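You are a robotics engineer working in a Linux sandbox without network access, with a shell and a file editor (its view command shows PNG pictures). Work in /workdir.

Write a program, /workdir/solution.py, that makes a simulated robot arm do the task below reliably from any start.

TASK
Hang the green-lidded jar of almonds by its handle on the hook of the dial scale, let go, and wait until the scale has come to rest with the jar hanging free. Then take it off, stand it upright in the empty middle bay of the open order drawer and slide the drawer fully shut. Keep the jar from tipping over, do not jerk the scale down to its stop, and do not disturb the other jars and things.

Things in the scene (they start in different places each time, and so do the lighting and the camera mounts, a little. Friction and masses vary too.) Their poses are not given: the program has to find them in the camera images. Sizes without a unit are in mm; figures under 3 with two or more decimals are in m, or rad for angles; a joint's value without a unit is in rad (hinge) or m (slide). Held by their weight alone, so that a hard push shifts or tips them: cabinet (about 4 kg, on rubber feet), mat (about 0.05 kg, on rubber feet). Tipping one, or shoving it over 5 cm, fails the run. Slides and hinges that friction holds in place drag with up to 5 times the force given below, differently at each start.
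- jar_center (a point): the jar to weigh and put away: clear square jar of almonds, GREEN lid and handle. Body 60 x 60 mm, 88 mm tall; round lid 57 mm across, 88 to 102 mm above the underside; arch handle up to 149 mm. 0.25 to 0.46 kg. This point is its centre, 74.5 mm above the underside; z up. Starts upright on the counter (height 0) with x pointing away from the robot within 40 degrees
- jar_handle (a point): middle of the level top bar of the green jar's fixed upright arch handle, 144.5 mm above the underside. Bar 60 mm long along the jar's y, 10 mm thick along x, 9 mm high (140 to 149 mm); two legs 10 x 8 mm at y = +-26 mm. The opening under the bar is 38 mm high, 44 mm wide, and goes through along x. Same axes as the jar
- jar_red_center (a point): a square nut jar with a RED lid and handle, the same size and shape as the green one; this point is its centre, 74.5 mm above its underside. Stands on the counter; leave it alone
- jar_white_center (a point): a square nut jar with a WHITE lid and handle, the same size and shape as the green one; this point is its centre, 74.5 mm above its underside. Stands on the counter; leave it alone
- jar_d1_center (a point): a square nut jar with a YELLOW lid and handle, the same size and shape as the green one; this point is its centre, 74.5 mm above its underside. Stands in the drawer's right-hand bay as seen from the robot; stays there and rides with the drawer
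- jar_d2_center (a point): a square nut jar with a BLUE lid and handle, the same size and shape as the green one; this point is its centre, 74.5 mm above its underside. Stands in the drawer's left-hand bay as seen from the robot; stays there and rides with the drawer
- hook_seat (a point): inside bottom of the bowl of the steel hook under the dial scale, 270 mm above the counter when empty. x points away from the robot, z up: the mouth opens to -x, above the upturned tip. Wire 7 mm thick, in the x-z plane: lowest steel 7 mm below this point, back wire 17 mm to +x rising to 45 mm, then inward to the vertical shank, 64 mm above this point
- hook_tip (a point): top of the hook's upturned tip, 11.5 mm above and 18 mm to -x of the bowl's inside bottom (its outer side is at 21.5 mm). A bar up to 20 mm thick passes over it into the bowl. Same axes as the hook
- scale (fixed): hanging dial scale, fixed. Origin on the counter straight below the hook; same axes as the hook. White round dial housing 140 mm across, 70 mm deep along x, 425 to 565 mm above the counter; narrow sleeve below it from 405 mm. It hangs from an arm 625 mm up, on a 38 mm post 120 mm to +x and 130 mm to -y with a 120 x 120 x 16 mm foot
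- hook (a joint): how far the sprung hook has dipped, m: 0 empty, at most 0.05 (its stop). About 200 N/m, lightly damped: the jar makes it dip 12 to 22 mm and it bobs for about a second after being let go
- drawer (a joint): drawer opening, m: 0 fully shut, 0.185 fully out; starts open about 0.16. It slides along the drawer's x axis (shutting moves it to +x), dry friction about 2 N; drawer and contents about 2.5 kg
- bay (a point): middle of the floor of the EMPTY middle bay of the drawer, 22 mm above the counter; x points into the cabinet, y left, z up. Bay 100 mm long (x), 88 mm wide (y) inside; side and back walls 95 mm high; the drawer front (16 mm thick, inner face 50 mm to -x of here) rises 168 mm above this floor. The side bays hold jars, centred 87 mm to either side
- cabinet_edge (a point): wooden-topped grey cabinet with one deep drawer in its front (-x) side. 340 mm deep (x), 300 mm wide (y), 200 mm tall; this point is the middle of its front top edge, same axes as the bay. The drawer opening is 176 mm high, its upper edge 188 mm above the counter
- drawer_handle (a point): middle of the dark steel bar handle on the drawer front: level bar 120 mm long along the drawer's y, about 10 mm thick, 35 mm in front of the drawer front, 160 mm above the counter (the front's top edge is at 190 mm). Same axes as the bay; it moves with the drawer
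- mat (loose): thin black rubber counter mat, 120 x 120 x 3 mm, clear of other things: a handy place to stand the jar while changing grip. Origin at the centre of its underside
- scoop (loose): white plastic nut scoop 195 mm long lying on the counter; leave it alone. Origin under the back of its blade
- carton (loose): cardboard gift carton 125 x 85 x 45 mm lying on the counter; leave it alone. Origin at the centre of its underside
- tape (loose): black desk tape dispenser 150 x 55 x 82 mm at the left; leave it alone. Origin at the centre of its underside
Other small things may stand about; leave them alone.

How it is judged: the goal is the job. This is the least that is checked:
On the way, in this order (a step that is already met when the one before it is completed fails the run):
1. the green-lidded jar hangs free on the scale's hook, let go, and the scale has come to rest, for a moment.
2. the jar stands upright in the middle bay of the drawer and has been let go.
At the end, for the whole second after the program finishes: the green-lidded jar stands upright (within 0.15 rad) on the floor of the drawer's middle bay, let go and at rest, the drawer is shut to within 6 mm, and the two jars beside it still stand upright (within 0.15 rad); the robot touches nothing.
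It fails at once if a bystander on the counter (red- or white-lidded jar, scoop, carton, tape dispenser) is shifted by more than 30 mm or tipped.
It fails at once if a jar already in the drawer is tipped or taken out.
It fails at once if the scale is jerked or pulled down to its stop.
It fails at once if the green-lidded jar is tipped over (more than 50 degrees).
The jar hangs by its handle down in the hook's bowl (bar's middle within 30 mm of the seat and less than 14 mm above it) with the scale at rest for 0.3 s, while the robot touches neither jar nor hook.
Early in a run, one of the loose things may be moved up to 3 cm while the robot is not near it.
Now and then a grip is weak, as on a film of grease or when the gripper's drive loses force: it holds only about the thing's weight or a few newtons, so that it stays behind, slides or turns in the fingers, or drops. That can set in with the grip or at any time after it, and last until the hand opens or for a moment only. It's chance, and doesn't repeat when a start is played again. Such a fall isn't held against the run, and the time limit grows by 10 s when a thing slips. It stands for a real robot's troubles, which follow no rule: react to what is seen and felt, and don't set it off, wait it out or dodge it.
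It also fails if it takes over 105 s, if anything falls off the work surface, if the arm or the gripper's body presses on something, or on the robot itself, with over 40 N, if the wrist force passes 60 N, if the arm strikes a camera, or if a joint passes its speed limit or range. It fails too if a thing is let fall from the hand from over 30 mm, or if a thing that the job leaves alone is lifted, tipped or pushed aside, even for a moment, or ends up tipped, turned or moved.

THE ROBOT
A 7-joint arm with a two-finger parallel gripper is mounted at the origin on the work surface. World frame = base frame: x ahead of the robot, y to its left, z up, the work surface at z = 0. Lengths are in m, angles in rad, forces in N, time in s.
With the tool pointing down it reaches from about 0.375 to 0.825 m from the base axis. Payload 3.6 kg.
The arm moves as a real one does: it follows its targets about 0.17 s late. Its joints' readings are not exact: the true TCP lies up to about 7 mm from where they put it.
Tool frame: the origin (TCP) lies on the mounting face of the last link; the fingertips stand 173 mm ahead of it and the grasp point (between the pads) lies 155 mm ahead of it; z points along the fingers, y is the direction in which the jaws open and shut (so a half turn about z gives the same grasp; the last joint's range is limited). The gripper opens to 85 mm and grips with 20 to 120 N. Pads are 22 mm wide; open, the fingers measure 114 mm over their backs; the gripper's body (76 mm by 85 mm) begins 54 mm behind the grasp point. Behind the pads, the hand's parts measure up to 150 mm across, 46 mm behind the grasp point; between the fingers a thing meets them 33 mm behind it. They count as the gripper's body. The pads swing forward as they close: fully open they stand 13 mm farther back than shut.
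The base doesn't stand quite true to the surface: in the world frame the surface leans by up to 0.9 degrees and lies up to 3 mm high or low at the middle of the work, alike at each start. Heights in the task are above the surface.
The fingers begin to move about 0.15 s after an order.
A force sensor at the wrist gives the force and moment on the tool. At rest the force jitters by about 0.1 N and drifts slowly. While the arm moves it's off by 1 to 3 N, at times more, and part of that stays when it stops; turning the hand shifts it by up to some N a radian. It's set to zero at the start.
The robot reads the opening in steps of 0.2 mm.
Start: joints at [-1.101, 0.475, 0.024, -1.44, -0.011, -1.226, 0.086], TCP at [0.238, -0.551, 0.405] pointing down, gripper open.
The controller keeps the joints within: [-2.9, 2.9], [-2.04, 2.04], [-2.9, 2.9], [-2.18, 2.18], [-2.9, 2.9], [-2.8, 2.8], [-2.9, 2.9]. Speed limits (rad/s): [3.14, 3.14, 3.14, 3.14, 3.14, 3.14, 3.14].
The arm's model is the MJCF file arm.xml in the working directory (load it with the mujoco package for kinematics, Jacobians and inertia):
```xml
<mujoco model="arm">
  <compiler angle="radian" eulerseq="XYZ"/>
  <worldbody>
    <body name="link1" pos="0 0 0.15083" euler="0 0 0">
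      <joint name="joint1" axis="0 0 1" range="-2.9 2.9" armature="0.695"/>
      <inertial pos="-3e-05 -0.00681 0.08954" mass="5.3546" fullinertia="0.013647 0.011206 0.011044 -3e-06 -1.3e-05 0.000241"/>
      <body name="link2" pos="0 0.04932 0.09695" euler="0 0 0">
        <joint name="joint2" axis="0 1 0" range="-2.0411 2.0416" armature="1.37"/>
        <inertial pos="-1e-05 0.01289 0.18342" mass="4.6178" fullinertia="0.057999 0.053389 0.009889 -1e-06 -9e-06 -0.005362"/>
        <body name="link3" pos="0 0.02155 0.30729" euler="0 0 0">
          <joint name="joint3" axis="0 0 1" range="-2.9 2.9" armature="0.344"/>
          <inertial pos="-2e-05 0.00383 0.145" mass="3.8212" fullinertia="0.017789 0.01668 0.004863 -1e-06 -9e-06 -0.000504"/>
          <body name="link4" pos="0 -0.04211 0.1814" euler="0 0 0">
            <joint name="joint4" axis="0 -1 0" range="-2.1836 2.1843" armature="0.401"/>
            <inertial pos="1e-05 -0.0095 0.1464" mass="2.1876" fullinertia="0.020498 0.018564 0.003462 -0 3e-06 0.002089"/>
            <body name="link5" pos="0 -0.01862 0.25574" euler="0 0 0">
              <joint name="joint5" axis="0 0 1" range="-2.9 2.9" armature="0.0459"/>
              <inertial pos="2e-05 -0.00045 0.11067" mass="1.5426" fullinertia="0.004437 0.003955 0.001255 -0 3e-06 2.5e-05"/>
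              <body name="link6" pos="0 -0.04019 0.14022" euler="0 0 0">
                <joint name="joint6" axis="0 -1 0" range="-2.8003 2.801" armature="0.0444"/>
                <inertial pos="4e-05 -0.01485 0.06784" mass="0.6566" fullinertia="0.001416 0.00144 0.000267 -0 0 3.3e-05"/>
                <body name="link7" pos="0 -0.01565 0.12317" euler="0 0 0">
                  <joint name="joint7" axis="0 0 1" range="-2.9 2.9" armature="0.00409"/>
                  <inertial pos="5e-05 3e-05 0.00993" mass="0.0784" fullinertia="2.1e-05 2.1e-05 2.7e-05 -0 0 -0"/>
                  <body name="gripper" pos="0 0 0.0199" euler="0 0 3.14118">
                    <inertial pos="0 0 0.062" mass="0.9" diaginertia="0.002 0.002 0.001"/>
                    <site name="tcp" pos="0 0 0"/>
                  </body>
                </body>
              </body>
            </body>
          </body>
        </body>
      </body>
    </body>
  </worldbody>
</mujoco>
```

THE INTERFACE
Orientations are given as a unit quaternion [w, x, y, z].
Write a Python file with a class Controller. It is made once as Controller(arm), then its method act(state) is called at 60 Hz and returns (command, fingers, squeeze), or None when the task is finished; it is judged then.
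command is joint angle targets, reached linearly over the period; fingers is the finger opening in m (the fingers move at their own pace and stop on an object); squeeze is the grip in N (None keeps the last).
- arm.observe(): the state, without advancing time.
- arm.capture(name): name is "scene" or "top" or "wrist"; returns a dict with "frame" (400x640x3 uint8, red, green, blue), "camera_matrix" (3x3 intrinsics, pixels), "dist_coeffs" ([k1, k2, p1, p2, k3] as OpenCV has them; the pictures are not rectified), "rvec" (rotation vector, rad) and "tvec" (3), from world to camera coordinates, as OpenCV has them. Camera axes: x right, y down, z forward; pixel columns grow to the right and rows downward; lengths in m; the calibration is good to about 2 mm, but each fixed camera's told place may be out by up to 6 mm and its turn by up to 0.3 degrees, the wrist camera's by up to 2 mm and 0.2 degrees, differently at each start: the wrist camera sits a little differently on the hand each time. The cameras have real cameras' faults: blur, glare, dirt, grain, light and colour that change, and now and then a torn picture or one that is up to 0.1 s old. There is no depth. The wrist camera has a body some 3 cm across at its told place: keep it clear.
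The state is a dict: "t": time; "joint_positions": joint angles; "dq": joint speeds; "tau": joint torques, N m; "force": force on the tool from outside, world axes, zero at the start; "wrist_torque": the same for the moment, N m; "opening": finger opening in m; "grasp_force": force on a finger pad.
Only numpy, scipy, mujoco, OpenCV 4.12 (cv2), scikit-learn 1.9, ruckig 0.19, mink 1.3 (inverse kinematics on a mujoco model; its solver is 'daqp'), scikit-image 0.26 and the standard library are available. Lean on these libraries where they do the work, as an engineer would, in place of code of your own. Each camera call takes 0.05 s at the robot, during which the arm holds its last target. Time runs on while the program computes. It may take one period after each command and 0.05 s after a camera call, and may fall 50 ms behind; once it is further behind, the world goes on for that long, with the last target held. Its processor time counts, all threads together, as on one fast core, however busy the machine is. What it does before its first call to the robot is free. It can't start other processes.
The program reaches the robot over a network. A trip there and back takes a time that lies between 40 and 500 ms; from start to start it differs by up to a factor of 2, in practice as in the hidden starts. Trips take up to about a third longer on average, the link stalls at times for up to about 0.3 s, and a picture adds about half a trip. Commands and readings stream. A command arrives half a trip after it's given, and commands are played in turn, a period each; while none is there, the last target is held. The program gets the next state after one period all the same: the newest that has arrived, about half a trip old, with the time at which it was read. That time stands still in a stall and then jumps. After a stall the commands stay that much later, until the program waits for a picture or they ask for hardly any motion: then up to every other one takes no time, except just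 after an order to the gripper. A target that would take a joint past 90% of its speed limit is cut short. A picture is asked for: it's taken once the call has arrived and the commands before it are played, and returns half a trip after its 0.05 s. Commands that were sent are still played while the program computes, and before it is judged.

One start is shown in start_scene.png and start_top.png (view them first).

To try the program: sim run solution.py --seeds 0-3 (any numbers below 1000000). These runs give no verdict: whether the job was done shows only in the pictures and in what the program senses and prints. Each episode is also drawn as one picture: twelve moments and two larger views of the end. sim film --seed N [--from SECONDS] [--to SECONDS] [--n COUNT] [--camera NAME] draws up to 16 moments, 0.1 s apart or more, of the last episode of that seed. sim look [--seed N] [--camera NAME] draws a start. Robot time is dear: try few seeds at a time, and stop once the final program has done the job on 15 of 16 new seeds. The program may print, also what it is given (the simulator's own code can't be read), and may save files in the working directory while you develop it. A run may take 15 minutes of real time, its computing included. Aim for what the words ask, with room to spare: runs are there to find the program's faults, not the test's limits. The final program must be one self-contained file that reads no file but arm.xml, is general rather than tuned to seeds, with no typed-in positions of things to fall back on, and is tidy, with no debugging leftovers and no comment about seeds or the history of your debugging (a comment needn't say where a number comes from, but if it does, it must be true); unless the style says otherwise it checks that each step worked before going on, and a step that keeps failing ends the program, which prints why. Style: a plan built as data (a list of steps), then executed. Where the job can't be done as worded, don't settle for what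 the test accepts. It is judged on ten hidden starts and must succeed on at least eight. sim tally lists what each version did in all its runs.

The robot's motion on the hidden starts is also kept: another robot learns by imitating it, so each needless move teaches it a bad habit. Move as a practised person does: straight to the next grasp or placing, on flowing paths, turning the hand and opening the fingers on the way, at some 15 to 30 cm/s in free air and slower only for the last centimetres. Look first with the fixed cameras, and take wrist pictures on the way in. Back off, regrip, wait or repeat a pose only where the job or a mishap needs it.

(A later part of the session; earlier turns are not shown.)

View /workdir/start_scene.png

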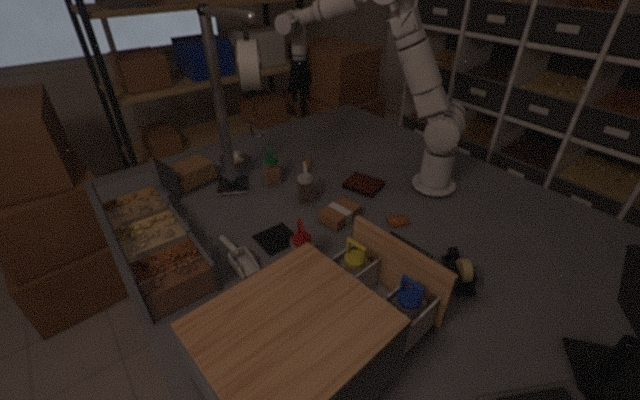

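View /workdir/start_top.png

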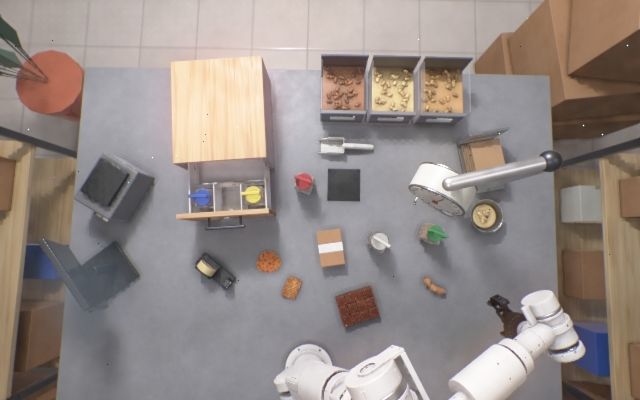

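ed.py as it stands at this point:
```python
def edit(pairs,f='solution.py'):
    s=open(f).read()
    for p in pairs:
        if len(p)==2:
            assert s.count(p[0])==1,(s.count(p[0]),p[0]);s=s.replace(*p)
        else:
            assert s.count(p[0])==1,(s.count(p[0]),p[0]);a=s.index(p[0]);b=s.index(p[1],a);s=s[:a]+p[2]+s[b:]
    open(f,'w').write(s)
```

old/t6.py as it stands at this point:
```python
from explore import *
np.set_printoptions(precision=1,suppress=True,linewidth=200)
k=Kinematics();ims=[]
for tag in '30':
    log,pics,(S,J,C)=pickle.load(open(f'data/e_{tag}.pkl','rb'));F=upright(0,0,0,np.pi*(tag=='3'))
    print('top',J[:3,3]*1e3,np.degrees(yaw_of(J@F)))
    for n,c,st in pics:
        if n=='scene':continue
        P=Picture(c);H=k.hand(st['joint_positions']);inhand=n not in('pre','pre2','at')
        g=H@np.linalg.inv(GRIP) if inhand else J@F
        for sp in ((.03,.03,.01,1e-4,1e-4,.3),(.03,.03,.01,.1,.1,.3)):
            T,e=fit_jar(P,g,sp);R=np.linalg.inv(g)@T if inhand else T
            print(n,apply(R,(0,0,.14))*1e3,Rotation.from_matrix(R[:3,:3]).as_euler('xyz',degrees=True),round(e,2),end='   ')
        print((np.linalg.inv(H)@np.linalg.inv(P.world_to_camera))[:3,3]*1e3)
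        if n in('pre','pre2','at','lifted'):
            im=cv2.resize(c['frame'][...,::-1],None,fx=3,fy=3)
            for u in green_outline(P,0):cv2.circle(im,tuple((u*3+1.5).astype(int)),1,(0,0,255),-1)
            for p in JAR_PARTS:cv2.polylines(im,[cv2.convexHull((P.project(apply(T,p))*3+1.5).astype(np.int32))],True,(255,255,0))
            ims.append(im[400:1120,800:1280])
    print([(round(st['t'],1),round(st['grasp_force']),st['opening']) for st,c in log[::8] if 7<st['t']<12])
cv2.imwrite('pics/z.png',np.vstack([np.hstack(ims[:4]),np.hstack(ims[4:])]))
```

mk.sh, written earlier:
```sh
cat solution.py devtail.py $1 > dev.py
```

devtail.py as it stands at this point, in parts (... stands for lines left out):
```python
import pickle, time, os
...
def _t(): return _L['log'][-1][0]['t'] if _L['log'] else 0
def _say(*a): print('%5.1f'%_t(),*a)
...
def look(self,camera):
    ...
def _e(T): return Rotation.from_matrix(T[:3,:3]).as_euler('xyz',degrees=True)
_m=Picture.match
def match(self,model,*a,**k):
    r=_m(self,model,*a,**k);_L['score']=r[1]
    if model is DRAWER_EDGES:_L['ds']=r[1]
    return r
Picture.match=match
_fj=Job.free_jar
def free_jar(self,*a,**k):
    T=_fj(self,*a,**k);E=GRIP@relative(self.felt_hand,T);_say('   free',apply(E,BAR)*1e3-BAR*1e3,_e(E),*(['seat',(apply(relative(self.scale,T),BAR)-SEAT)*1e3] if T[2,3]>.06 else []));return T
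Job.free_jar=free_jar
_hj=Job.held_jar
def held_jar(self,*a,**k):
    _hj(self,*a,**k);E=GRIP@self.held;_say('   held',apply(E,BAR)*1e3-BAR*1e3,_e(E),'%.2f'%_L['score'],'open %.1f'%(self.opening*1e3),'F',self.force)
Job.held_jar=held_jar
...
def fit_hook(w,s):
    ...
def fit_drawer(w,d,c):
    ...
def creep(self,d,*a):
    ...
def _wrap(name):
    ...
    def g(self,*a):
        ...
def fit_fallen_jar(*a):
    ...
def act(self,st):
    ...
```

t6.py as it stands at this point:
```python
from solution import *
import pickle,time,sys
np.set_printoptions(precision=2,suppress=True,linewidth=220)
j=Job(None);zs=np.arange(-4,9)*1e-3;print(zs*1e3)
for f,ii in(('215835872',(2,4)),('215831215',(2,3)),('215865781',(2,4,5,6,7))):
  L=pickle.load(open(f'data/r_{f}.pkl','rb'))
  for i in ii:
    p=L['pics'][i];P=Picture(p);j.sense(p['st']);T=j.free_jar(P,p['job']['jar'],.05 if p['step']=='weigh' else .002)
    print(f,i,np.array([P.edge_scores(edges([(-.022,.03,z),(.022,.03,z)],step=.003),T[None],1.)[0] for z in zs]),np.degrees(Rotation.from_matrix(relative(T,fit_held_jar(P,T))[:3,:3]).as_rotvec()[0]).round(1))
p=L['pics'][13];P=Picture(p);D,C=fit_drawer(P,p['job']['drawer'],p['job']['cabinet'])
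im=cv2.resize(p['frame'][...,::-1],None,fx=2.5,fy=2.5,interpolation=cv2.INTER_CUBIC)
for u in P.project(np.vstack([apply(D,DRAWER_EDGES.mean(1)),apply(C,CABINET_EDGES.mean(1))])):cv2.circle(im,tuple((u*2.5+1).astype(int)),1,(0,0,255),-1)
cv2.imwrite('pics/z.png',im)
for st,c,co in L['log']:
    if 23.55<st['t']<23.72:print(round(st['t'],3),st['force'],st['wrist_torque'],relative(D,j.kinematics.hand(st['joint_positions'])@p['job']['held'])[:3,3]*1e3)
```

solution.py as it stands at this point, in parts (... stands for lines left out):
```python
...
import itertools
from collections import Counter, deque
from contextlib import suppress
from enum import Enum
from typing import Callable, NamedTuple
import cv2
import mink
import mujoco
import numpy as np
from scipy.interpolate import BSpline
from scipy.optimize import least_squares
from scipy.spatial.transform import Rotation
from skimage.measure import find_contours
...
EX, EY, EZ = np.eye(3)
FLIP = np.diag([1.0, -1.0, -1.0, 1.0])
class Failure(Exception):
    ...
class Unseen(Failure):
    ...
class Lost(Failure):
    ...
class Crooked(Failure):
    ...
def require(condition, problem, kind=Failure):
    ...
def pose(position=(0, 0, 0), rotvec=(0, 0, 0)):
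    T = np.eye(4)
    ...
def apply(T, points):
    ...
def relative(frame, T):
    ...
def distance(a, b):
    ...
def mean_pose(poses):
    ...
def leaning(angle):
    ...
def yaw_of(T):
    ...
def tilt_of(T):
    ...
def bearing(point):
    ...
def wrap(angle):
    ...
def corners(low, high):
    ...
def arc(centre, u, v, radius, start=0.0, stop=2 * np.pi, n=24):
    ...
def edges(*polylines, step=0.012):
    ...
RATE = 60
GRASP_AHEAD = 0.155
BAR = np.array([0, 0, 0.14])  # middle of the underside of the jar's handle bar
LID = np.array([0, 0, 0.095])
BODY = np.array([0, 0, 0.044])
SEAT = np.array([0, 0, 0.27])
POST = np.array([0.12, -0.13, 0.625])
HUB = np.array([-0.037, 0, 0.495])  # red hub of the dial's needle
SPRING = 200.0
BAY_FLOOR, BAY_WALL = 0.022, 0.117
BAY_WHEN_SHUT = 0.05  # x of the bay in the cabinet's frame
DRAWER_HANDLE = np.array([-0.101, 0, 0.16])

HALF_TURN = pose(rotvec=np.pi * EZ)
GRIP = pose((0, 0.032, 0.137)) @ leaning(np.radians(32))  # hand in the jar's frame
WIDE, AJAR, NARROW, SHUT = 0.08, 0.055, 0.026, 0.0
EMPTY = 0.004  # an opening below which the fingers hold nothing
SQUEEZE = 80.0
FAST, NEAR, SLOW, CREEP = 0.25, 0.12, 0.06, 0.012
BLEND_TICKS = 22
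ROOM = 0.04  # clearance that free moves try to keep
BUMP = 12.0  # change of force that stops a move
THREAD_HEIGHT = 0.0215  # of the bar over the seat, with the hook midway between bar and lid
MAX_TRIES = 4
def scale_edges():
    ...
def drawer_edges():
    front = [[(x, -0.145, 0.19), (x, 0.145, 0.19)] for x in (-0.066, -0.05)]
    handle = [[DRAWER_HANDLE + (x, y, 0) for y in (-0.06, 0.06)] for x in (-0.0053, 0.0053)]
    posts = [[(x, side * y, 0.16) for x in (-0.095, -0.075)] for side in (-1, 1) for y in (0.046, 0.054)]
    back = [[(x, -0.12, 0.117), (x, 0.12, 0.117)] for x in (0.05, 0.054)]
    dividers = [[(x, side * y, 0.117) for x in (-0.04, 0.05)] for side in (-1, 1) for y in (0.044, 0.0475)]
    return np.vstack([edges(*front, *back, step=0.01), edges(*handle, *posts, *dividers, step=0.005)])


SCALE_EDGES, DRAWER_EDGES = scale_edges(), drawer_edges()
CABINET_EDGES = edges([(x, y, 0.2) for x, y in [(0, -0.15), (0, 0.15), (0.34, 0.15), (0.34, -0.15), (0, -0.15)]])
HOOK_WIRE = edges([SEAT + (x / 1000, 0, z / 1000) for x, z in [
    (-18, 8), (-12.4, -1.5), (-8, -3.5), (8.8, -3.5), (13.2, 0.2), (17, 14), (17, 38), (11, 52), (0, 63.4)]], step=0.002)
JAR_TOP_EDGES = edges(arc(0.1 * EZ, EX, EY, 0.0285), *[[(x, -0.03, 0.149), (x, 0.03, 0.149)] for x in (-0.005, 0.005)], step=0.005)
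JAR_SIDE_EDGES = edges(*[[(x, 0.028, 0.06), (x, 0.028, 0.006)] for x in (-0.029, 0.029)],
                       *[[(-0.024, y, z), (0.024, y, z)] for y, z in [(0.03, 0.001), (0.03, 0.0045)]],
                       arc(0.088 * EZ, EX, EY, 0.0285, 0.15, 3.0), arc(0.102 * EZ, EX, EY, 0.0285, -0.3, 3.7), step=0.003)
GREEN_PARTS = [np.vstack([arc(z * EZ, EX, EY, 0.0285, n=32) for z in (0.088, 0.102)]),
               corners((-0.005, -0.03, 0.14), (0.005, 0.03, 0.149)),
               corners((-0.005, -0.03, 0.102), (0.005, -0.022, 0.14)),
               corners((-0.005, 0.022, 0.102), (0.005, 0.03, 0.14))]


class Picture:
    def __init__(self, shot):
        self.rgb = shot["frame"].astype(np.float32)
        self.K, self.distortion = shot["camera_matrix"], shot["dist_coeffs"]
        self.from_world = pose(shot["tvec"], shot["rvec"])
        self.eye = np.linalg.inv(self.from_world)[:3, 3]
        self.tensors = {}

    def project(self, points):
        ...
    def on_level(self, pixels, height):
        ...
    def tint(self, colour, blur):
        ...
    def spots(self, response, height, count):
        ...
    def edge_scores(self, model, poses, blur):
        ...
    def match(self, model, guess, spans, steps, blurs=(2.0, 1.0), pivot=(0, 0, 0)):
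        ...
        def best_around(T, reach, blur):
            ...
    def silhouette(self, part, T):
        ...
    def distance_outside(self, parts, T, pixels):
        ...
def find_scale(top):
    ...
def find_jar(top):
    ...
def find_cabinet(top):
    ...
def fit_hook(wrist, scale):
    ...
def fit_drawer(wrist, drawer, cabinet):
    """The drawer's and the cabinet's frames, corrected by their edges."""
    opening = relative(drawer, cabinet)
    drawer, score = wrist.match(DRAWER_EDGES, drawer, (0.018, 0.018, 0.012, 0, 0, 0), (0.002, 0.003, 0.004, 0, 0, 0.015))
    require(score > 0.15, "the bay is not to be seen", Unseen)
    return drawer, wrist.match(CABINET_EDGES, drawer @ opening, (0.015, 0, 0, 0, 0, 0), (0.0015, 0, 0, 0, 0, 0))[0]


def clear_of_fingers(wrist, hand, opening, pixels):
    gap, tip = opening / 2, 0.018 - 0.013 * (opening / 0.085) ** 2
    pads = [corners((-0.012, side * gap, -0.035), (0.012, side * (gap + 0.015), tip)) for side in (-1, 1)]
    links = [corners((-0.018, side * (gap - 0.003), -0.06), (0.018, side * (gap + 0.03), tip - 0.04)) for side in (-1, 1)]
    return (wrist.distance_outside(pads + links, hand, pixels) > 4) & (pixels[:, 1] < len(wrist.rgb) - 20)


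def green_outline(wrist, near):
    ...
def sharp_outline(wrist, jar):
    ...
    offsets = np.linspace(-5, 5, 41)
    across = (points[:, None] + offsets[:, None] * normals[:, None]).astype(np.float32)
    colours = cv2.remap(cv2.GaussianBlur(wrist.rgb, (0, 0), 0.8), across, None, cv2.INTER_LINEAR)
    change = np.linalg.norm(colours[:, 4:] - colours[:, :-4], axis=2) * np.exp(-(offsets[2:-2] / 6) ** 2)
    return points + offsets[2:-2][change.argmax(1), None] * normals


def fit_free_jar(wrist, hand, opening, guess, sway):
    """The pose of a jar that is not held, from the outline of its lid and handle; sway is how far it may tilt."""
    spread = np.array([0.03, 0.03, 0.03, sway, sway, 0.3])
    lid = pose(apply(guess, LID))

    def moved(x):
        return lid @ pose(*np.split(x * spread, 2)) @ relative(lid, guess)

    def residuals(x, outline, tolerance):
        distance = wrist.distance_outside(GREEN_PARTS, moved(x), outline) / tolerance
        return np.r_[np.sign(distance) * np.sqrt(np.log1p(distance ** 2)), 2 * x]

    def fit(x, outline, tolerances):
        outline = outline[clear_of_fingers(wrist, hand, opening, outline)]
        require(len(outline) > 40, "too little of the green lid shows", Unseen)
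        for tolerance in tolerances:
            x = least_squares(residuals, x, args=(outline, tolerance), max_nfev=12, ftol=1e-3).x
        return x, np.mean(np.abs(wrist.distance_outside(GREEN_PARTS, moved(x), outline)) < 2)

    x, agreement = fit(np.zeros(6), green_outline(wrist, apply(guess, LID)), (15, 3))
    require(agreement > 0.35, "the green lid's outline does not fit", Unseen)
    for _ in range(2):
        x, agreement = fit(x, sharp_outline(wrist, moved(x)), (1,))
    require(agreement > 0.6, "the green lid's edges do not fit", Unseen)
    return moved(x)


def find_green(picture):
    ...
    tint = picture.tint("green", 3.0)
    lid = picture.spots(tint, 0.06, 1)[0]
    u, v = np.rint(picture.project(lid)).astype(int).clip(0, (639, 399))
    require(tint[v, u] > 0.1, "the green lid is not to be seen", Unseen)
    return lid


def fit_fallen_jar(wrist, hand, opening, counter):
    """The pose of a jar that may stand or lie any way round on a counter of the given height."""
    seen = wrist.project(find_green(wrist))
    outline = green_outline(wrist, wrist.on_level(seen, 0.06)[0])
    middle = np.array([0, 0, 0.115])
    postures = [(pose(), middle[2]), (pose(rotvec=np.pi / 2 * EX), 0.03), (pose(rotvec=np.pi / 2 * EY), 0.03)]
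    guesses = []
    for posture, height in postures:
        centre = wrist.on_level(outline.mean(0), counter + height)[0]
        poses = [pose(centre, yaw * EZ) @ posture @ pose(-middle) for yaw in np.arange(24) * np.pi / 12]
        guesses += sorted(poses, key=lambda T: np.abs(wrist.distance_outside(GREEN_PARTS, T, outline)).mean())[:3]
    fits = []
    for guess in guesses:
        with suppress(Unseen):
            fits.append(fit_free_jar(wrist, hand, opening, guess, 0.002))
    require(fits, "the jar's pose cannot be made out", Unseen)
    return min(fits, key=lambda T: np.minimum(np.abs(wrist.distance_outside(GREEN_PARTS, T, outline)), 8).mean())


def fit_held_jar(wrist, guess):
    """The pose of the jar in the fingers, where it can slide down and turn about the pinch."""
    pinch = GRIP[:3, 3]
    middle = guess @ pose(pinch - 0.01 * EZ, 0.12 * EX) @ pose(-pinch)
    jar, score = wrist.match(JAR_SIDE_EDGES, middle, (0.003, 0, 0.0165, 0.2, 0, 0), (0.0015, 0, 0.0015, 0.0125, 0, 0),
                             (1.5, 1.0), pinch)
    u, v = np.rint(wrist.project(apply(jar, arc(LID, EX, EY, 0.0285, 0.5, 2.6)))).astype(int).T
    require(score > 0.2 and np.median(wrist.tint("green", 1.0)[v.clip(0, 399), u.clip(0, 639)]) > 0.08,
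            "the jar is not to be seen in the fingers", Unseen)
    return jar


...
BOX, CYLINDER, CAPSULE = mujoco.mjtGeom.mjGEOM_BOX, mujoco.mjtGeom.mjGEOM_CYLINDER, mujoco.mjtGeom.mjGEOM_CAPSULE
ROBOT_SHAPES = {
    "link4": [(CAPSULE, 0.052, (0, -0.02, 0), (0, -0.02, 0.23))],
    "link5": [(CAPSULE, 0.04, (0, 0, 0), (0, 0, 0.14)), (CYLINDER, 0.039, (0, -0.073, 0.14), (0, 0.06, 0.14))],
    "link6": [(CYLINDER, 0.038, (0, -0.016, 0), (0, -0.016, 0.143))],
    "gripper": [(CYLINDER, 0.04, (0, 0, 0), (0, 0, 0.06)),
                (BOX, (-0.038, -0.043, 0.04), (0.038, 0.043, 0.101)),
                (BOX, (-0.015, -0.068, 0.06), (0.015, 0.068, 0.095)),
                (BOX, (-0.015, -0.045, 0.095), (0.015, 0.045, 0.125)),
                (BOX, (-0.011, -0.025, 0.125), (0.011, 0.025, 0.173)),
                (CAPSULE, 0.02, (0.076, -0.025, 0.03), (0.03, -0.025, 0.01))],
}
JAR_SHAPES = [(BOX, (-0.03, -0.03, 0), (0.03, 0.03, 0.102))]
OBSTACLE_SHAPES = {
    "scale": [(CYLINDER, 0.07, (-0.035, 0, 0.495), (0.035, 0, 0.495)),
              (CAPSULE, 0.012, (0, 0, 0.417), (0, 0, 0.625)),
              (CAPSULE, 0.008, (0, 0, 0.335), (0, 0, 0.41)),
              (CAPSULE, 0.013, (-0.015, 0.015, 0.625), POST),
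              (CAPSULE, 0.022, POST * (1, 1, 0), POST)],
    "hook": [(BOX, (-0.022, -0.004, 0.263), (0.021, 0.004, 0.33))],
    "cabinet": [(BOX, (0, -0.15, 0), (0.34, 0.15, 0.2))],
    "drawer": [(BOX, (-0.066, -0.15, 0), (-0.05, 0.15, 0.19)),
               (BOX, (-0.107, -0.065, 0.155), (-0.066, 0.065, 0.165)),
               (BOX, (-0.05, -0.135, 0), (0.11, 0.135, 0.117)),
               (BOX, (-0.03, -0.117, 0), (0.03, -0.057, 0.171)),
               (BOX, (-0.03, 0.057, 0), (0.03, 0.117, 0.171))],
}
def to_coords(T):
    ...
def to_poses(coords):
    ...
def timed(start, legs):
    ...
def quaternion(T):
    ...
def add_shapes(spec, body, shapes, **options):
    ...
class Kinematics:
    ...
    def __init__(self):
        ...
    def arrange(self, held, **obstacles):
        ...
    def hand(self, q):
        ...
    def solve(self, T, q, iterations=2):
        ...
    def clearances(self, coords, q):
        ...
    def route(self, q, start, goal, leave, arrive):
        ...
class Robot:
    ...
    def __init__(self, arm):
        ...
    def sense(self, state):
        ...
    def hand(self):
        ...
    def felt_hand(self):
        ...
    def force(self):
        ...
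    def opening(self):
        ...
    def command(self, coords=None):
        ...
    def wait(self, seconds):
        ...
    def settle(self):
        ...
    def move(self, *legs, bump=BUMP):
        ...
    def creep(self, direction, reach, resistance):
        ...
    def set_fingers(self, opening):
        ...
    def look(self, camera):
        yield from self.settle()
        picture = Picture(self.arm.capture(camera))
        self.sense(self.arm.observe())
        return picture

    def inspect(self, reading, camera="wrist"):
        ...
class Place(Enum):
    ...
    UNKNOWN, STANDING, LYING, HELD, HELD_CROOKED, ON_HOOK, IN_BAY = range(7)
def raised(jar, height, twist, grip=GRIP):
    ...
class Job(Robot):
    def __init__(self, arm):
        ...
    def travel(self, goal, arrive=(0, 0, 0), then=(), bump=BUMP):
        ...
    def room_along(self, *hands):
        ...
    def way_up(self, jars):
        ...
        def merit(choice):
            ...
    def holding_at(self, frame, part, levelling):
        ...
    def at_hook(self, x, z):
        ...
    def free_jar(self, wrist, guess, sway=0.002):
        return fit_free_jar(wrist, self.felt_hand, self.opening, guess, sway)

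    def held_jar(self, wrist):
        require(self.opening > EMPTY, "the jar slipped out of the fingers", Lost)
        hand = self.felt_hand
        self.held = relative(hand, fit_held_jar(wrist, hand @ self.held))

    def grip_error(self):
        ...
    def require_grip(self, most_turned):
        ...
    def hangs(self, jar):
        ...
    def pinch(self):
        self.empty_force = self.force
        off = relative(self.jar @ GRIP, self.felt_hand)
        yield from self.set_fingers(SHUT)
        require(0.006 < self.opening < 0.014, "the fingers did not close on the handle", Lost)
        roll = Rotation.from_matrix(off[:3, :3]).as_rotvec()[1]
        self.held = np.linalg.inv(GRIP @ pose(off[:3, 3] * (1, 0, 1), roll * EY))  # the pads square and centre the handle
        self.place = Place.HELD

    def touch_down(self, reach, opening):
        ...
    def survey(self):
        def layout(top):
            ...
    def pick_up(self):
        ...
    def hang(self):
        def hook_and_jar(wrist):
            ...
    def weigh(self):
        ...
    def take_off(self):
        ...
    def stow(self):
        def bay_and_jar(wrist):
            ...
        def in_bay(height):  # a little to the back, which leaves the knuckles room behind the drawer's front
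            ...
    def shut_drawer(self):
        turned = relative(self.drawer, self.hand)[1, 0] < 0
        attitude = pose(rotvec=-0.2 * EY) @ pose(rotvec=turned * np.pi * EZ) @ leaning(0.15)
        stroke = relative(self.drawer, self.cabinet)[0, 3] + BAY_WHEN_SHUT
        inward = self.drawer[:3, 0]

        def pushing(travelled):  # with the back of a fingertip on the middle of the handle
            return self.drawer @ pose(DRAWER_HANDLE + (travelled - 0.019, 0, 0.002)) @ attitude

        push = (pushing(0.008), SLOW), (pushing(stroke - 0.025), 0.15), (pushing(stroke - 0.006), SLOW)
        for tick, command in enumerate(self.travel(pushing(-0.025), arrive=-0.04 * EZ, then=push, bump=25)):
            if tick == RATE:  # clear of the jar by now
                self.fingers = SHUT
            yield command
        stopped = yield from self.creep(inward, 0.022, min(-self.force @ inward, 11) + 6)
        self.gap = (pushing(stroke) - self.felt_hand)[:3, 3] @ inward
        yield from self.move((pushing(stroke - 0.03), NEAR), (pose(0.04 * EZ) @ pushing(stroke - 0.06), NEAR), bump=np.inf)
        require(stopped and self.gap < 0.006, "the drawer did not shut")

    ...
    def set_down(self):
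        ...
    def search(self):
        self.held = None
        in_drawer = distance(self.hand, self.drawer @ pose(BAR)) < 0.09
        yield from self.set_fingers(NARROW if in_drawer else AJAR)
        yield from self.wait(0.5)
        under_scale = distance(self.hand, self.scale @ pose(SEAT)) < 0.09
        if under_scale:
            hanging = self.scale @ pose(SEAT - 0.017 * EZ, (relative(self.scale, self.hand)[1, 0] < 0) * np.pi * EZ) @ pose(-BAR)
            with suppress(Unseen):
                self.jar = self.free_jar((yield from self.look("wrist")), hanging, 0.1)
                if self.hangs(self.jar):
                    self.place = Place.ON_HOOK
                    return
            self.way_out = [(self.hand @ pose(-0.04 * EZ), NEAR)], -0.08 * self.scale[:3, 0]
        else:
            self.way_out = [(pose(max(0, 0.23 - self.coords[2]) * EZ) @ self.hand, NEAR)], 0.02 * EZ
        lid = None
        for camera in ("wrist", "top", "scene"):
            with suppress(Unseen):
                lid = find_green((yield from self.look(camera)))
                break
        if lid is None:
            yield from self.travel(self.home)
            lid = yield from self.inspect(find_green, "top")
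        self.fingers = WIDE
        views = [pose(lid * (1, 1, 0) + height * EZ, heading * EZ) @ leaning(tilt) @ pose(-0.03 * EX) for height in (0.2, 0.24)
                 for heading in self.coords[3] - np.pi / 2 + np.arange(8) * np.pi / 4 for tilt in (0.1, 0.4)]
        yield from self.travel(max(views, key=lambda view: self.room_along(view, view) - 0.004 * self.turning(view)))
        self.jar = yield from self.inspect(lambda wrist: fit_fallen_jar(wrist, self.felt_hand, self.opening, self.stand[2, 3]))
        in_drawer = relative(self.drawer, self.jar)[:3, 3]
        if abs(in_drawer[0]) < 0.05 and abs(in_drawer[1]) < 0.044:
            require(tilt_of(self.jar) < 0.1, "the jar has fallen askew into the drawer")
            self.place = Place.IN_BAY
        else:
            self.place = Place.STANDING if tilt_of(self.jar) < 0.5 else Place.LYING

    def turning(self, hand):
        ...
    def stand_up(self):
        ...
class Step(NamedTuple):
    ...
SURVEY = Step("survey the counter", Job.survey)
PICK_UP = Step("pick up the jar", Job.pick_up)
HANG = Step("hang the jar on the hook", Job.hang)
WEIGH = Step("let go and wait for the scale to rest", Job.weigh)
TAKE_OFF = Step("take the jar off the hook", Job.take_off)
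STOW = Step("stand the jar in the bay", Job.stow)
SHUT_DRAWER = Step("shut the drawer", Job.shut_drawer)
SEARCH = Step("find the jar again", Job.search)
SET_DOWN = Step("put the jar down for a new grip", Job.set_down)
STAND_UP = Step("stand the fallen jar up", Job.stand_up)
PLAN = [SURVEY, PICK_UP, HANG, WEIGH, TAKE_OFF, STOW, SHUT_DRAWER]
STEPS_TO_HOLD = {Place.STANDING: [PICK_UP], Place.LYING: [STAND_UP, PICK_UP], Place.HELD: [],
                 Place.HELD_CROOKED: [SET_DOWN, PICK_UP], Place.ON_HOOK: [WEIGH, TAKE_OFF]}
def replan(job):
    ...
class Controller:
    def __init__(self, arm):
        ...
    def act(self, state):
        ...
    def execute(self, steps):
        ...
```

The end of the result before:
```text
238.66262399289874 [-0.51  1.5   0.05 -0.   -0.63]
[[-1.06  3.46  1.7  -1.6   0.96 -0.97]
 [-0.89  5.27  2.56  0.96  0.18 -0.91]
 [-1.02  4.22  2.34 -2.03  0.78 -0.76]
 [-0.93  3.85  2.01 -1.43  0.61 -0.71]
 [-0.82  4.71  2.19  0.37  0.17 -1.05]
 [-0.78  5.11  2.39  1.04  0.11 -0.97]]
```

```bash
cd /workdir; python - <<'E'
from ed import edit
edit([
("GREEN_PARTS = [","\n\nclass Picture",'''# The lid and the handle as their rounded edges make them look.
GREEN_PARTS = [np.vstack([arc(z * EZ, EX, EY, radius, n=32) for z, radius in [(0.088, 0.0265), (0.0895, 0.028), (0.102, 0.028)]]),
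               corners((-0.0044, -0.03, 0.14), (0.0044, 0.03, 0.149)),
               corners((-0.0044, -0.03, 0.102), (0.0044, -0.022, 0.14)),
               corners((-0.0044, 0.022, 0.102), (0.0044, 0.03, 0.14))]
'''),
("arc(0.088 * EZ, EX, EY, 0.0285, 0.15, 3.0), arc(0.102 * EZ, EX, EY, 0.0285, -0.3, 3.7)","arc(0.0893 * EZ, EX, EY, 0.028, 0.15, 3.0), arc(0.1017 * EZ, EX, EY, 0.028, -0.3, 3.7)"),
("HALF_TURN =","CAMERA_ON_HAND = pose((0.0761, -0.0251, -0.1246), np.pi / 2 * EZ) @ pose(rotvec=np.radians(-17.52) * EX)\nHALF_TURN ="),
("        self.eye = np.linalg.inv(self.from_world)[:3, 3]\n","        self.eye = np.linalg.inv(self.from_world)[:3, 3]\n        self.hand = np.linalg.inv(CAMERA_ON_HAND @ self.from_world)  # if this is a wrist picture\n"),
("def clear_of_fingers(wrist, hand, opening,","def clear_of_fingers(wrist, opening,"),
("pads + links, hand,","pads + links, wrist.hand,"),
("def fit_free_jar(wrist, hand, ","def fit_free_jar(wrist, "),
("clear_of_fingers(wrist, hand,","clear_of_fingers(wrist,"),
("def fit_fallen_jar(wrist, hand, ","def fit_fallen_jar(wrist, "),
("fit_free_jar(wrist, hand,","fit_free_jar(wrist,"),
("fit_free_jar(wrist, self.felt_hand,","fit_free_jar(wrist,"),
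("fit_fallen_jar(wrist, self.felt_hand,","fit_fallen_jar(wrist,"),
("""        hand = self.felt_hand
        self.held = relative(hand, fit_held_jar(wrist, hand @ self.held))""","""        self.held = relative(wrist.hand, fit_held_jar(wrist, wrist.hand @ self.held))"""),
("        off = relative(self.jar @ GRIP, self.felt_hand)\n        yield from self.set_fingers(SHUT)\n","        yield from self.set_fingers(SHUT)\n        off = relative(self.jar @ GRIP, self.hand)\n"),
("""        picture = Picture(self.arm.capture(camera))
        self.sense(self.arm.observe())
        return picture""","""        return Picture(self.arm.capture(camera))"""),
("pose(rotvec=-0.2 * EY)","pose(rotvec=-0.12 * EY)"),
("(travelled - 0.019, 0, 0.002)","(travelled - 0.019, 0, -0.005)"),
])
edit([("def free_jar(self,*a,**k):\n    T=_fj(self,*a,**k);E=GRIP@relative(self.felt_hand,T)","def free_jar(self,*a,**k):\n    T=_fj(self,*a,**k);E=GRIP@relative(a[0].hand,T)")],'devtail.py')
E
cat > t6.py <<'E'
from solution import *
import pickle,time,sys
np.set_printoptions(precision=1,suppress=True,linewidth=220)
j=Job(None);zs=np.arange(-4,9)*1e-3;print(zs*1e3)
for f in('216334246','216336178','216329228','216329985'):
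  L=pickle.load(open(f'data/r_{f}.pkl','rb'))
  for p in L['pics'][2:]:
    if p['job']['held'] is not None:continue
    P=Picture(p);j.sense(p['st']);T=j.free_jar(P,p['job']['jar'],.1 if p['step']=='weigh' else .002);E=relative(T,fit_held_jar(P,T))
    print(f,p['step'],np.array([P.edge_scores(edges([(-.022,.03,z),(.022,.03,z)],step=.003),T[None],1.)[0] for z in zs]),np.degrees(Rotation.from_matrix(E[:3,:3]).as_rotvec()[0]).round(1),(apply(E,BAR)-BAR)*1e3,'up',np.degrees(T[:2,2]),'z',(apply(T,BAR)[2]*1e3).round(1),round(distance(P.hand,j.felt_hand)*1e3,1))
E
python t6.py
```

```text
[-4. -3. -2. -1.  0.  1.  2.  3.  4.  5.  6.  7.  8.]
216334246 pick_up [0.2 0.2 0.1 0.2 0.2 0.2 0.3 0.3 0.3 0.3 0.6 0.7 0.8] -2.2 [-0.8 -0.7 -0.8] up [-0.1  0. ] z 137.0 0.4
216334246 weigh [ 0. -0. -0. -0.  0.  0.  0.  0. -0. -0.  0.  0.  0.] -2.9 [ 0.2 -0.7 -1.3] up [-1.7 -2.4] z 248.5 0.3
216334246 weigh [0.  0.  0.  0.  0.  0.  0.  0.  0.  0.  0.  0.1 0.1] -2.8 [ 0.  -0.7 -1.2] up [-1.7 -1.3] z 248.8 0.1
216334246 weigh [0.  0.  0.  0.  0.  0.  0.  0.  0.  0.  0.  0.1 0.2] -2.7 [ 0.2 -0.7 -1.2] up [-1.5  0.9] z 248.4 0.1
216336178 pick_up [0.3 0.3 0.3 0.3 0.4 0.4 0.4 0.4 0.3 0.5 0.7 0.8 0.8] -2.2 [ 0.4 -0.8 -1.3] up [-0.  0.] z 130.9 0.3
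216336178 pick_up [0.4 0.4 0.3 0.3 0.3 0.3 0.3 0.4 0.3 0.3 0.6 0.8 0.8] -1.5 [-0.7 -0.8 -1.1] up [-0.1  0. ] z 130.9 0.3
216336178 weigh [0.  0.  0.  0.  0.  0.  0.  0.  0.  0.1 0.1 0.2 0.3] -3.3 [ 0.2 -0.5 -2.2] up [-2.4 -2.7] z 245.6 0.1
216336178 weigh [ 0.  -0.  -0.  -0.  -0.   0.   0.   0.   0.   0.   0.   0.   0.1] -4.3 [ 0.2 -0.1 -2.2] up [-1.9 -1.8] z 245.4 0.2
216336178 weigh [-0.  -0.   0.  -0.   0.   0.   0.   0.   0.   0.   0.1  0.2  0.3] -3.3 [ 0.2 -0.5 -1.6] up [-0.6  0.5] z 246.4 0.1
216329228 pick_up [0.1 0.1 0.1 0.2 0.2 0.1 0.4 0.5 0.6 0.5 0.3 0.5 0.4] -0.6 [ 0.4 -1.  -0.9] up [ 0. -0.] z 133.2 0.6
216329228 weigh [0.  0.  0.  0.  0.  0.  0.  0.1 0.3 0.4 0.4 0.3 0.4] -1.3 [ 0.4 -0.8 -1.3] up [0.6 5.2] z 243.0 0.1
216329228 weigh [ 0.   0.  -0.  -0.   0.   0.   0.   0.   0.1  0.3  0.4  0.4  0.3] -1.8 [ 0.4 -0.8 -1.5] up [-0.   0.4] z 244.1 0.1
216329228 weigh [ 0.   0.   0.  -0.   0.   0.   0.   0.1  0.2  0.4  0.4  0.4  0.3] -1.5 [ 0.6 -0.8 -1.6] up [0.9 5.7] z 243.2 0.1
216329985 pick_up [0.2 0.2 0.1 0.1 0.1 0.2 0.3 0.4 0.4 0.2 0.6 0.8 0.8] -2.3 [-0.9 -0.7 -0.7] up [-0. -0.] z 130.3 0.4
216329985 weigh [-0.  -0.  -0.  -0.1 -0.1 -0.1 -0.1 -0.1 -0.1 -0.1 -0.1 -0.1  0. ] -3.1 [ 0.4 -0.7 -1.4] up [-3.8 -4.2] z 239.6 0.1
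216329985 weigh [-0.  -0.  -0.1 -0.1 -0.1 -0.1 -0.  -0.1 -0.  -0.   0.1  0.1  0.2] -2.5 [ 0.4 -0.7 -1. ] up [-2.6 -2.6] z 240.4 0.1
216329985 weigh [-0.  -0.  -0.  -0.  -0.  -0.  -0.   0.   0.1  0.1  0.1  0.2  0.6] -2.3 [ 0.2 -0.7 -0.9] up [-1.5 -0.5] z 241.1 0.1
```

```bash
cd /workdir; sed -i 's/\[(0.03, 0.001), (0.03, 0.0045)\]/[(0.028, 0.0025), (0.0265, 0.004)]/' solution.py; python t6.py | cut -d']' -f2-
```

```text

 -0.5 [-0.6 -1.1 -0.6] up [-0.1  0. ] z 137.0 0.4
 -1.3 [-0.4 -1.  -0.9] up [-1.7 -2.4] z 248.5 0.3
 -1.4 [-0.2 -0.8 -0.9] up [-1.7 -1.3] z 248.8 0.1
 -1.2 [-0.  -1.  -1.2] up [-1.5  0.9] z 248.4 0.1
 -0.8 [ 0.2 -1.  -1.4] up [-0.  0.] z 130.9 0.3
 -0.7 [-0.8 -1.2 -1.4] up [-0.1  0. ] z 130.9 0.3
 -1.7 [-0.  -0.8 -1.8] up [-2.4 -2.7] z 245.6 0.1
 -2.9 [-0.  -0.5 -1.9] up [-1.9 -1.8] z 245.4 0.2
 -1.7 [-0.4 -0.8 -1.6] up [-0.6  0.5] z 246.4 0.1
 1.0 [-0.4 -1.1 -0.5] up [ 0. -0.] z 133.2 0.6
 0.3 [-0.  -1.1 -1. ] up [0.6 5.2] z 243.0 0.1
 -1.6 [ 0.4 -0.8 -1.3] up [-0.   0.4] z 244.1 0.1
 -1.0 [ 0.4 -0.8 -1.4] up [0.9 5.7] z 243.2 0.1
 -0.5 [-0.9 -1.  -0.4] up [-0. -0.] z 130.3 0.4
 -1.9 [ 0.2 -0.8 -1.1] up [-3.8 -4.2] z 239.6 0.1
 -1.0 [ 0.  -1.  -0.7] up [-2.6 -2.6] z 240.4 0.1
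 -0.6 [-0.6 -1.  -0.6] up [-1.5 -0.5] z 241.1 0.1
```

```bash
cd /workdir; python - <<'E'
from ed import edit
edit([("[(0.028, 0.0025), (0.0265, 0.004)]","[(0.027, 0.003), (0.0255, 0.0045)]"),
("arc(0.0893 * EZ","arc(0.0887 * EZ"),("arc(0.1017 * EZ","arc(0.1012 * EZ"),
("pose(pinch - 0.01 * EZ, 0.12 * EX) @ pose(-pinch)","pose(pinch, 0.12 * EX) @ pose(-pinch - 0.0105 * EZ)")])
E
python t6.py | cut -d']' -f2,3 | tr '\n' ' '; sh mk.sh; sim run dev.py --seeds 4-11 | grep -v drawn
```

```text
  0.1 [-0.9 -0.   0.9] up [-0.1  0.   -0.9 [-0.6  0.1  0.5] up [-1.7 -2.4  -0.9 [-0.7  0.   0.3] up [-1.7 -1.3  -0.5 [-0.6  0.   0.8] up [-1.5  0.9  -0.1 [-0.2  0.   0.1] up [-0.  0.  -0.4 [-0.9  0.   0. ] up [-0.1  0.  seed 4: ran (9.42 s, 0.17 s of it while the program computed)
  peaks (forces smoothed over 0.04 s; joint_speed as a share of its limit): {'wrist_N': 2.03, 'joint_speed': 0.64}
  printed:
    Traceback (most recent call last):
      File "/workdir/dev.py", line 1080, in act
        try:c=_act(self,st)
              ~~~~^^^^^^^^^
      File "/workdir/dev.py", line 1006, in act
        return next(self.commands, None)
      File "/workdir/dev.py", line 1013, in execute
        yield from step.action(job)
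      File "/workdir/dev.py", line 1069, in g
        _L['step']=name;_L['ev'].append((_t(),name));_say(name,'F',self.force);return (yield from f(self,*a))
                                                                                       ^^^^^^^^^^^^^^^^^^^^^
      File "/workdir/dev.py", line 951, in search
        self.jar = yield from self.inspect(lambda wrist: fit_fallen_jar(wrist, self.opening, self.stand[2, 3]))
                   ^^^^^^^^^^^^^^^^^^^^^^^^^^^^^^^^^^^^^^^^^^^^^^^^^^^^^^^^^^^^^^^^^^^^^^^^^^^^^^^^^^^^^^^^^^^^
      File "/workdir/dev.py", line 673, in inspect
        return reading((yield from self.look(camera)))
      File "/workdir/dev.py", line 951, in <lambda>
        self.jar = yield from self.inspect(lambda wrist: fit_fallen_jar(wrist, self.opening, self.stand[2, 3]))
                                                                                             ~~~~~~~~~~^^^^^^
    TypeError: 'NoneType' object is not subscriptable
      0.0 survey F [0. 0. 0.]
      0.0 pick_up F [0. 0. 0.]
      1.9    free [ -9.    0.  -68.2] [-0.3  0.  10.9]
    Could not pick up the jar: the green lid's outline does not fit.
      3.5 search F [ 0.1  0.  -0.5]
      7.8 end data/r_216495998.pkl gap None dips []
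seed 5: ran (32.71 s, 0.57 s of it while the program computed)
  peaks (forces smoothed over 0.04 s; joint_speed as a share of its limit): {'wrist_N': 26.99, 'joint_speed': 0.28}
  printed:
      0.0 survey F [0. 0. 0.]
      0.0 pick_up F [0. 0. 0.]
      3.7    free [  0.8  -4.1 -60.8] [-0.   0.  14.9]
      5.3    free [27.5 -6.2 -0.8] [0.  0.  0.5]
      6.5    free [0.7 0.3 0.4] [-0.   0.   0.4]
      7.5 hang F [-0.4 -1.3  1.6]
     10.8    held [0.2 0.6 0.8] [-0.8  0.   0. ] 0.54 open 8.0 F [ 0.  -0.7 -3.3]
     10.8    hook [ 3.5  6.2 -7.2] 0.48
     13.5 weigh F [-0.2 -1.4 -0.6]
     15.0    free [ 0.5 -0.5 -1.7] [-0.6  0.4  0.2] seat [  0.    1.2 -18.5]
     15.0    free [ 0.5 -0.5 -1.6] [-0.5  0.3  0.2] seat [  0.1   1.1 -18.4]
     15.6    free [ 0.5 -0.5 -1.6] [-0.5  0.3  0.3] seat [  0.1   1.2 -18.5]
     15.6 take_off F [-0.2 -0.7  0.1]
     17.9    held [-0.   0.   0.3] [0. 0. 0.] 0.54 open 8.0 F [-0.2 -1.2 -3.4]
     17.9 stow F [-0.2 -1.2 -3.4]
     22.1    held [-0.   0.   0.1] [-0.4  0.   0. ] 0.51 open 8.0 F [ 0.3 -0.8 -3.4]
     22.1    drawer [-9.  6. -5.] [0.  0.  0.1] 0.45 open [103.9   0.    0. ]
     24.7    creep True 0.0 [ 0.1 -0.8 -3.8] [-0.2 -1.4 -0.5]
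     25.1 shut_drawer F [-0.  -0.6  0. ]
     30.2    creep True 12.9 [-3.6 -1.1  2.5] [-9.9  1.4  5.9]
    The jar has been weighed and put away, and the drawer is shut.
     31.3 end data/r_216523881.pkl gap -0.0016713871172422648 dips []
seed 6: ran (38.21 s, 1.4 s of it while the program computed)
  peaks (forces smoothed over 0.04 s; joint_speed as a share of its limit): {'wrist_N': 25.37, 'joint_speed': 0.27}
  printed:
      0.0 survey F [0. 0. 0.]
      0.0 pick_up F [0. 0. 0.]
      2.0    free [ -2.8  -3.6 -64.9] [-0.3  0.  -3.5]
      3.4    free [-21.8  -7.1   0.2] [-0.   0.1 -0.8]
      4.4    free [-0.7 -0.1 -0.3] [0.  0.  0.1]
      5.5 hang F [-0.4 -0.8  1.4]
    Could not hang the jar on the hook: the jar slipped out of the fingers.
      6.4 search F [-0.5 -0.3  0.4]
      9.0    fallen [ 497.4 -425.1  -34.2] axis [-0. -0. 10.] bar [-4.5 -8.9 -0. ]
      9.0 pick_up F [0.  0.4 0.3]
     11.0    free [ -0.9  13.9 -31.3] [ 0.2 -0.   1.3]
     12.2    free [ 0.5  0.4 -0.4] [-0.   0.  -0.4]
     13.3 hang F [-1.1 -1.   5. ]
     15.6    held [-0.   1.1  0.2] [-1.6  0.  -0. ] 0.42 open 8.0 F [-0.  -0.3 -2.4]
     15.6    hook [-0.2  3.1 -3. ] 0.34
     18.3 weigh F [-0.4 -1.  -0.1]
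     19.8    free [ 0.2  0.4 -0.7] [-4.3 -0.  -0.5] seat [  0.    0.8 -15.9]
     19.8    free [ 0.2  0.5 -0.5] [-1.6  0.5 -0.6] seat [ -0.    0.6 -15.7]
     20.4    free [ 0.2  0.2 -0.7] [-5.1 -0.3 -0.5] seat [  0.    0.9 -15.9]
     20.4 take_off F [-0.1 -0.6  0.6]
     22.6    held [ 0.2 -0.2 -1.8] [ 0.7  0.  -0. ] 0.43 open 7.9 F [-0.2 -0.4 -2. ]
     22.6 stow F [-0.2 -0.4 -2. ]
     26.7    held [ 0.6 -0.2 -1.7] [ 0.6  0.  -0. ] 0.45 open 7.9 F [ 0.   0.1 -2.4]
     26.7    drawer [-12.7   1.1   1.5] [0.  0.  0.9] 0.43 open [116.9   0.    0. ]
     29.9    creep True 5.3 [-0.6 -0.1 -2.5] [-0.7 -0.3 -0.3]
     30.3 shut_drawer F [-0.3  0.3  0.7]
     35.7    creep True 13.9 [-3.4 -1.5  1.9] [-9.7 -4.5  4.9]
    The jar has been weighed and put away, and the drawer is shut.
     36.8 end data/r_216543374.pkl gap -0.003164222276929383 dips [5.7, 21.8]
seed 7: ran (32.22 s, 0.64 s of it while the program computed)
  peaks (forces smoothed over 0.04 s; joint_speed as a share of its limit): {'wrist_N': 23.24, 'joint_speed': 0.24}
  printed:
      0.0 survey F [0. 0. 0.]
      0.0 pick_up F [0. 0. 0.]
      4.1    free [ 15.6   2.3 -59.5] [-0.1 -0.  -1.4]
      5.5    free [ 0.4  0.6 -0.4] [-0.   0.   0.3]
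      6.6 hang F [-1.3 -0.9  2.7]
      9.8    held [-0.9  0.9  0.7] [-0.9  0.   0. ] 0.56 open 8.0 F [ 0.1 -0.4 -2.8]
      9.8    hook [ 3.5  4.1 -6.5] 0.52
     12.6 weigh F [-0.4 -0.8 -0.2]
     14.2    free [-0.5  0.7  1.6] [-0.5  0.5  0.2] seat [ -0.2   0.5 -14.1]
     14.2    free [-0.5  0.5  1.6] [-0.6  0.4  0.2] seat [ -0.2   0.7 -14.1]
     14.8    free [-0.5  0.6  1.6] [-0.5  0.4  0.2] seat [ -0.2   0.6 -14. ]
     14.8 take_off F [-0.4 -0.6  0.1]
     17.0    held [-1.1  0.   0.5] [ 0.1  0.  -0. ] 0.56 open 8.0 F [-0.6 -0.8 -2.3]
     17.0 stow F [-0.6 -0.8 -2.3]
     21.4    held [-1.5  0.2  0.4] [-0.4  0.  -0. ] 0.48 open 8.0 F [-0.2 -0.3 -2.8]
     21.4    drawer [-2.7  2.6  3. ] [0.  0.  0.5] 0.43 open [107.5   0.    0. ]
     24.5    creep True 4.5 [-0.5 -0.5 -3.1] [-0.9 -1.3 -0.5]
     24.9 shut_drawer F [-0.3 -0.4 -0.1]
     29.7    creep True 8.7 [-2.2 -1.   1.1] [-8.3 -3.9  3.6]
    The jar has been weighed and put away, and the drawer is shut.
     30.8 end data/r_216523389.pkl gap 0.001976752493881632 dips []
seed 8: ran (32.68 s, 0.62 s of it while the program computed)
  peaks (forces smoothed over 0.04 s; joint_speed as a share of its limit): {'wrist_N': 32.06, 'joint_speed': 0.26}
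  printed:
      0.0 survey F [0. 0. 0.]
      0.0 pick_up F [0. 0. 0.]
      4.1    free [ 14.5  12.1 -63.3] [-0.  -0.  -2.5]
      5.6    free [-0.5 -0.5 -0. ] [-0.   0.  -0.6]
      6.7 hang F [0.9 1.2 1.4]
      9.2    held [-1.5 -0.3  1.9] [0.8 0.  0. ] 0.53 open 8.0 F [ 0.6 -0.9 -4.1]
      9.2    hook [-1.  12.5 -7.5] 0.46
     11.9 weigh F [ 1.3  1.3 -1.2]
     13.4    free [-0.7 -0.2 -2.2] [ 1.3 -0.2 -0.4] seat [  0.8  -0.5 -20.8]
     13.4    free [-0.7 -0.1 -2.1] [ 1.3 -0.2 -0.5] seat [  0.7  -0.4 -20.6]
     14.1    free [-0.7 -0.2 -2.2] [ 1.3 -0.2 -0.3] seat [  0.7  -0.5 -20.7]
     14.1 take_off F [ 1.1  0.8 -0.2]
     16.4    held [ 0.7 -0.   1.1] [0.8 0.  0. ] 0.48 open 8.2 F [ 1.1  1.  -4. ]
     16.4 stow F [ 1.1  1.  -4. ]
     20.5    held [0.2 0.2 1.1] [0.2 0.  0. ] 0.52 open 8.2 F [ 0.5  1.6 -4.4]
     20.5    drawer [-15.5  -4.1   2.5] [0.  0.  0.2] 0.48 open [113.2   0.    0. ]
     23.8    creep True 5.5 [ 0.6  1.4 -4.4] [ 0.2  1.4 -1.9]
     24.2 shut_drawer F [ 1.6  1.9 -1.3]
     30.1    creep True 20.9 [-4.8 -1.   4.3] [-11.3  -4.5   9. ]
    The jar has been weighed and put away, and the drawer is shut.
     31.2 end data/r_216538929.pkl gap -0.006256008134528897 dips []
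seed 9: ran (13.22 s, 0.82 s of it while the program computed)
  peaks (forces smoothed over 0.04 s; joint_speed as a share of its limit): {'wrist_N': 2.55, 'joint_speed': 0.35}
  printed:
      0.0 survey F [0. 0. 0.]
      0.0 pick_up F [0. 0. 0.]
      3.8    free [ -4.9 -14.  -59. ] [-0.   0.1 28.1]
      5.7    free [0.4 1.8 0.4] [ 0.  -0.   0.7]
      6.8 hang F [-1.1 -0.7  1.1]
    Could not hang the jar on the hook: the jar slipped out of the fingers.
      8.0 search F [-0.6 -0.6 -0.7]
     11.0    fallen [634.3 172.9  -6.8] axis [ 7.3 -6.8 -0. ] bar [ 0. -0. 10.]
     11.0 stand_up F [-0.6 -0.6 -0.4]
    Could not stand the fallen jar up: todo.
     11.0 stand_up F [-0.6 -0.6 -0.4]
    Could not stand the fallen jar up: todo.
     11.0 stand_up F [-0.6 -0.6 -0.4]
    Could not stand the fallen jar up: todo.
     11.0 stand_up F [-0.6 -0.6 -0.4]
    Could not stand the fallen jar up: todo.
    Giving up after 4 tries.
     11.0 end data/r_216552628.pkl gap None dips [7.0]
seed 10: stopped at 23.86 s: the force at the wrist passed 60 N (23.86 s, 0.78 s of it while the program computed)
  peaks (forces smoothed over 0.04 s; joint_speed as a share of its limit): {'wrist_N': 60.86, 'joint_speed': 0.26}
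  printed:
      0.0 survey F [0. 0. 0.]
      0.0 pick_up F [0. 0. 0.]
      2.1    free [ -5.4   0.9 -67.2] [-0.2 -0.  -3.1]
      3.6    free [0.3 0.6 0.3] [-0.1  0.1 -0.9]
      4.8 hang F [-1.   0.1  2.5]
      7.2    held [-1.7  1.2  1. ] [-1.  0. -0.] 0.50 open 8.3 F [ 0.2  0.3 -4. ]
      7.2    hook [ 14.   22.5 -11. ] 0.29
    Could not hang the jar on the hook: the hand bumped into something.
      9.3 hang F [-5.3 -2.7 -3.4]
    Could not hang the jar on the hook: the hand bumped into something.
      9.6 hang F [-3.3  0.9 -3.3]
    Could not hang the jar on the hook: the jar is not to be seen in the fingers.
     11.1 set_down F [ 0.2 -0.2 -3.4]
     15.4    creep True 9.7 [-0.7  0.1 -3.6] [-0.7 -0.3 -1.3]
     16.2 pick_up F [-0.4 -0.2  0.2]
     17.1    free [  0.2   1.6 -56.3] [-0.1  0.1  0.7]
     18.5    free [0.5 0.9 0.3] [-0.   0.  -0.9]
     19.7 hang F [-1.1  0.1  3. ]
     22.2    held [-1.7  1.2  0.8] [-1.1  0.   0. ] 0.49 open 8.3 F [ 0.1 -0.1 -3.8]
     22.2    hook [ 7.8 11.9 -5.3] 0.27
seed 11: ran (31.0 s, 0.67 s of it while the program computed)
  peaks (forces smoothed over 0.04 s; joint_speed as a share of its limit): {'wrist_N': 22.58, 'joint_speed': 0.3}
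  printed:
      0.0 survey F [0. 0. 0.]
      0.0 pick_up F [0. 0. 0.]
      3.8    free [ -4.5  25.3 -63.6] [-0.1 -0.   1.2]
      5.2    free [ 0.1 -1.2 -0.5] [ 0.  -0.   0.4]
      6.2 hang F [0.2 0.7 1.5]
      8.8    held [ 0.  -0.7  0.8] [1. 0. 0.] 0.52 open 8.2 F [-0.4 -0.5 -3.1]
      8.8    hook [ 6.2  6.6 -8. ] 0.38
     11.3 weigh F [ 0.3  0.8 -0.9]
     12.8    free [ 0.7  0.4 -1.2] [ 0.6 -0.3 -0.1] seat [  0.5   0.6 -16.9]
     12.8    free [ 0.7  0.4 -1.2] [ 0.7 -0.3 -0.1] seat [  0.5   0.6 -16.8]
     13.3    free [ 0.7  0.3 -1.2] [ 0.7 -0.3 -0. ] seat [  0.5   0.5 -16.9]
     13.3 take_off F [ 0.1  0.5 -0.1]
     15.4    held [0.9 0.  0.5] [-0.6  0.   0. ] 0.51 open 8.2 F [-0.2  0.4 -3. ]
     15.4 stow F [-0.2  0.4 -3. ]
     19.7    held [1.5 0.  0.2] [-0.7  0.   0. ] 0.53 open 8.2 F [-0.   0.5 -3.2]
     19.7    drawer [ 0.  -3.8  1.5] [0.  0.  0.2] 0.46 open [99.7  0.   0. ]
     22.8    creep True 3.9 [-0.1  0.5 -3.4] [-0.4  0.9 -0.9]
     23.1 shut_drawer F [ 0.1  0.6 -0.3]
     28.5    creep True 15.1 [-3.3 -0.1  2.4] [-10.    2.    4.4]
    The jar has been weighed and put away, and the drawer is shut.
     29.6 end data/r_216582309.pkl gap -0.004307252552305237 dips []
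8 run
Traceback (most recent call last):
  File "/workdir/t6.py", line 9, in <module>
    P=Picture(p);j.sense(p['st']);T=j.free_jar(P,p['job']['jar'],.1 if p['step']=='weigh' else .002);E=relative(T,fit_held_jar(P,T))
                                                                                                                  ~~~~~~~~~~~~^^^^^
  File "/workdir/solution.py", line 428, in fit_held_jar
    require(score > 0.2 and np.median(wrist.tint("green", 1.0)[v.clip(0, 399), u.clip(0, 639)]) > 0.08,
    ~~~~~~~^^^^^^^^^^^^^^^^^^^^^^^^^^^^^^^^^^^^^^^^^^^^^^^^^^^^^^^^^^^^^^^^^^^^^^^^^^^^^^^^^^^^^^^^^^^^
  File "/workdir/solution.py", line 49, in require
    raise kind(problem)
solution.Unseen: the jar is not to be seen in the fingers
```

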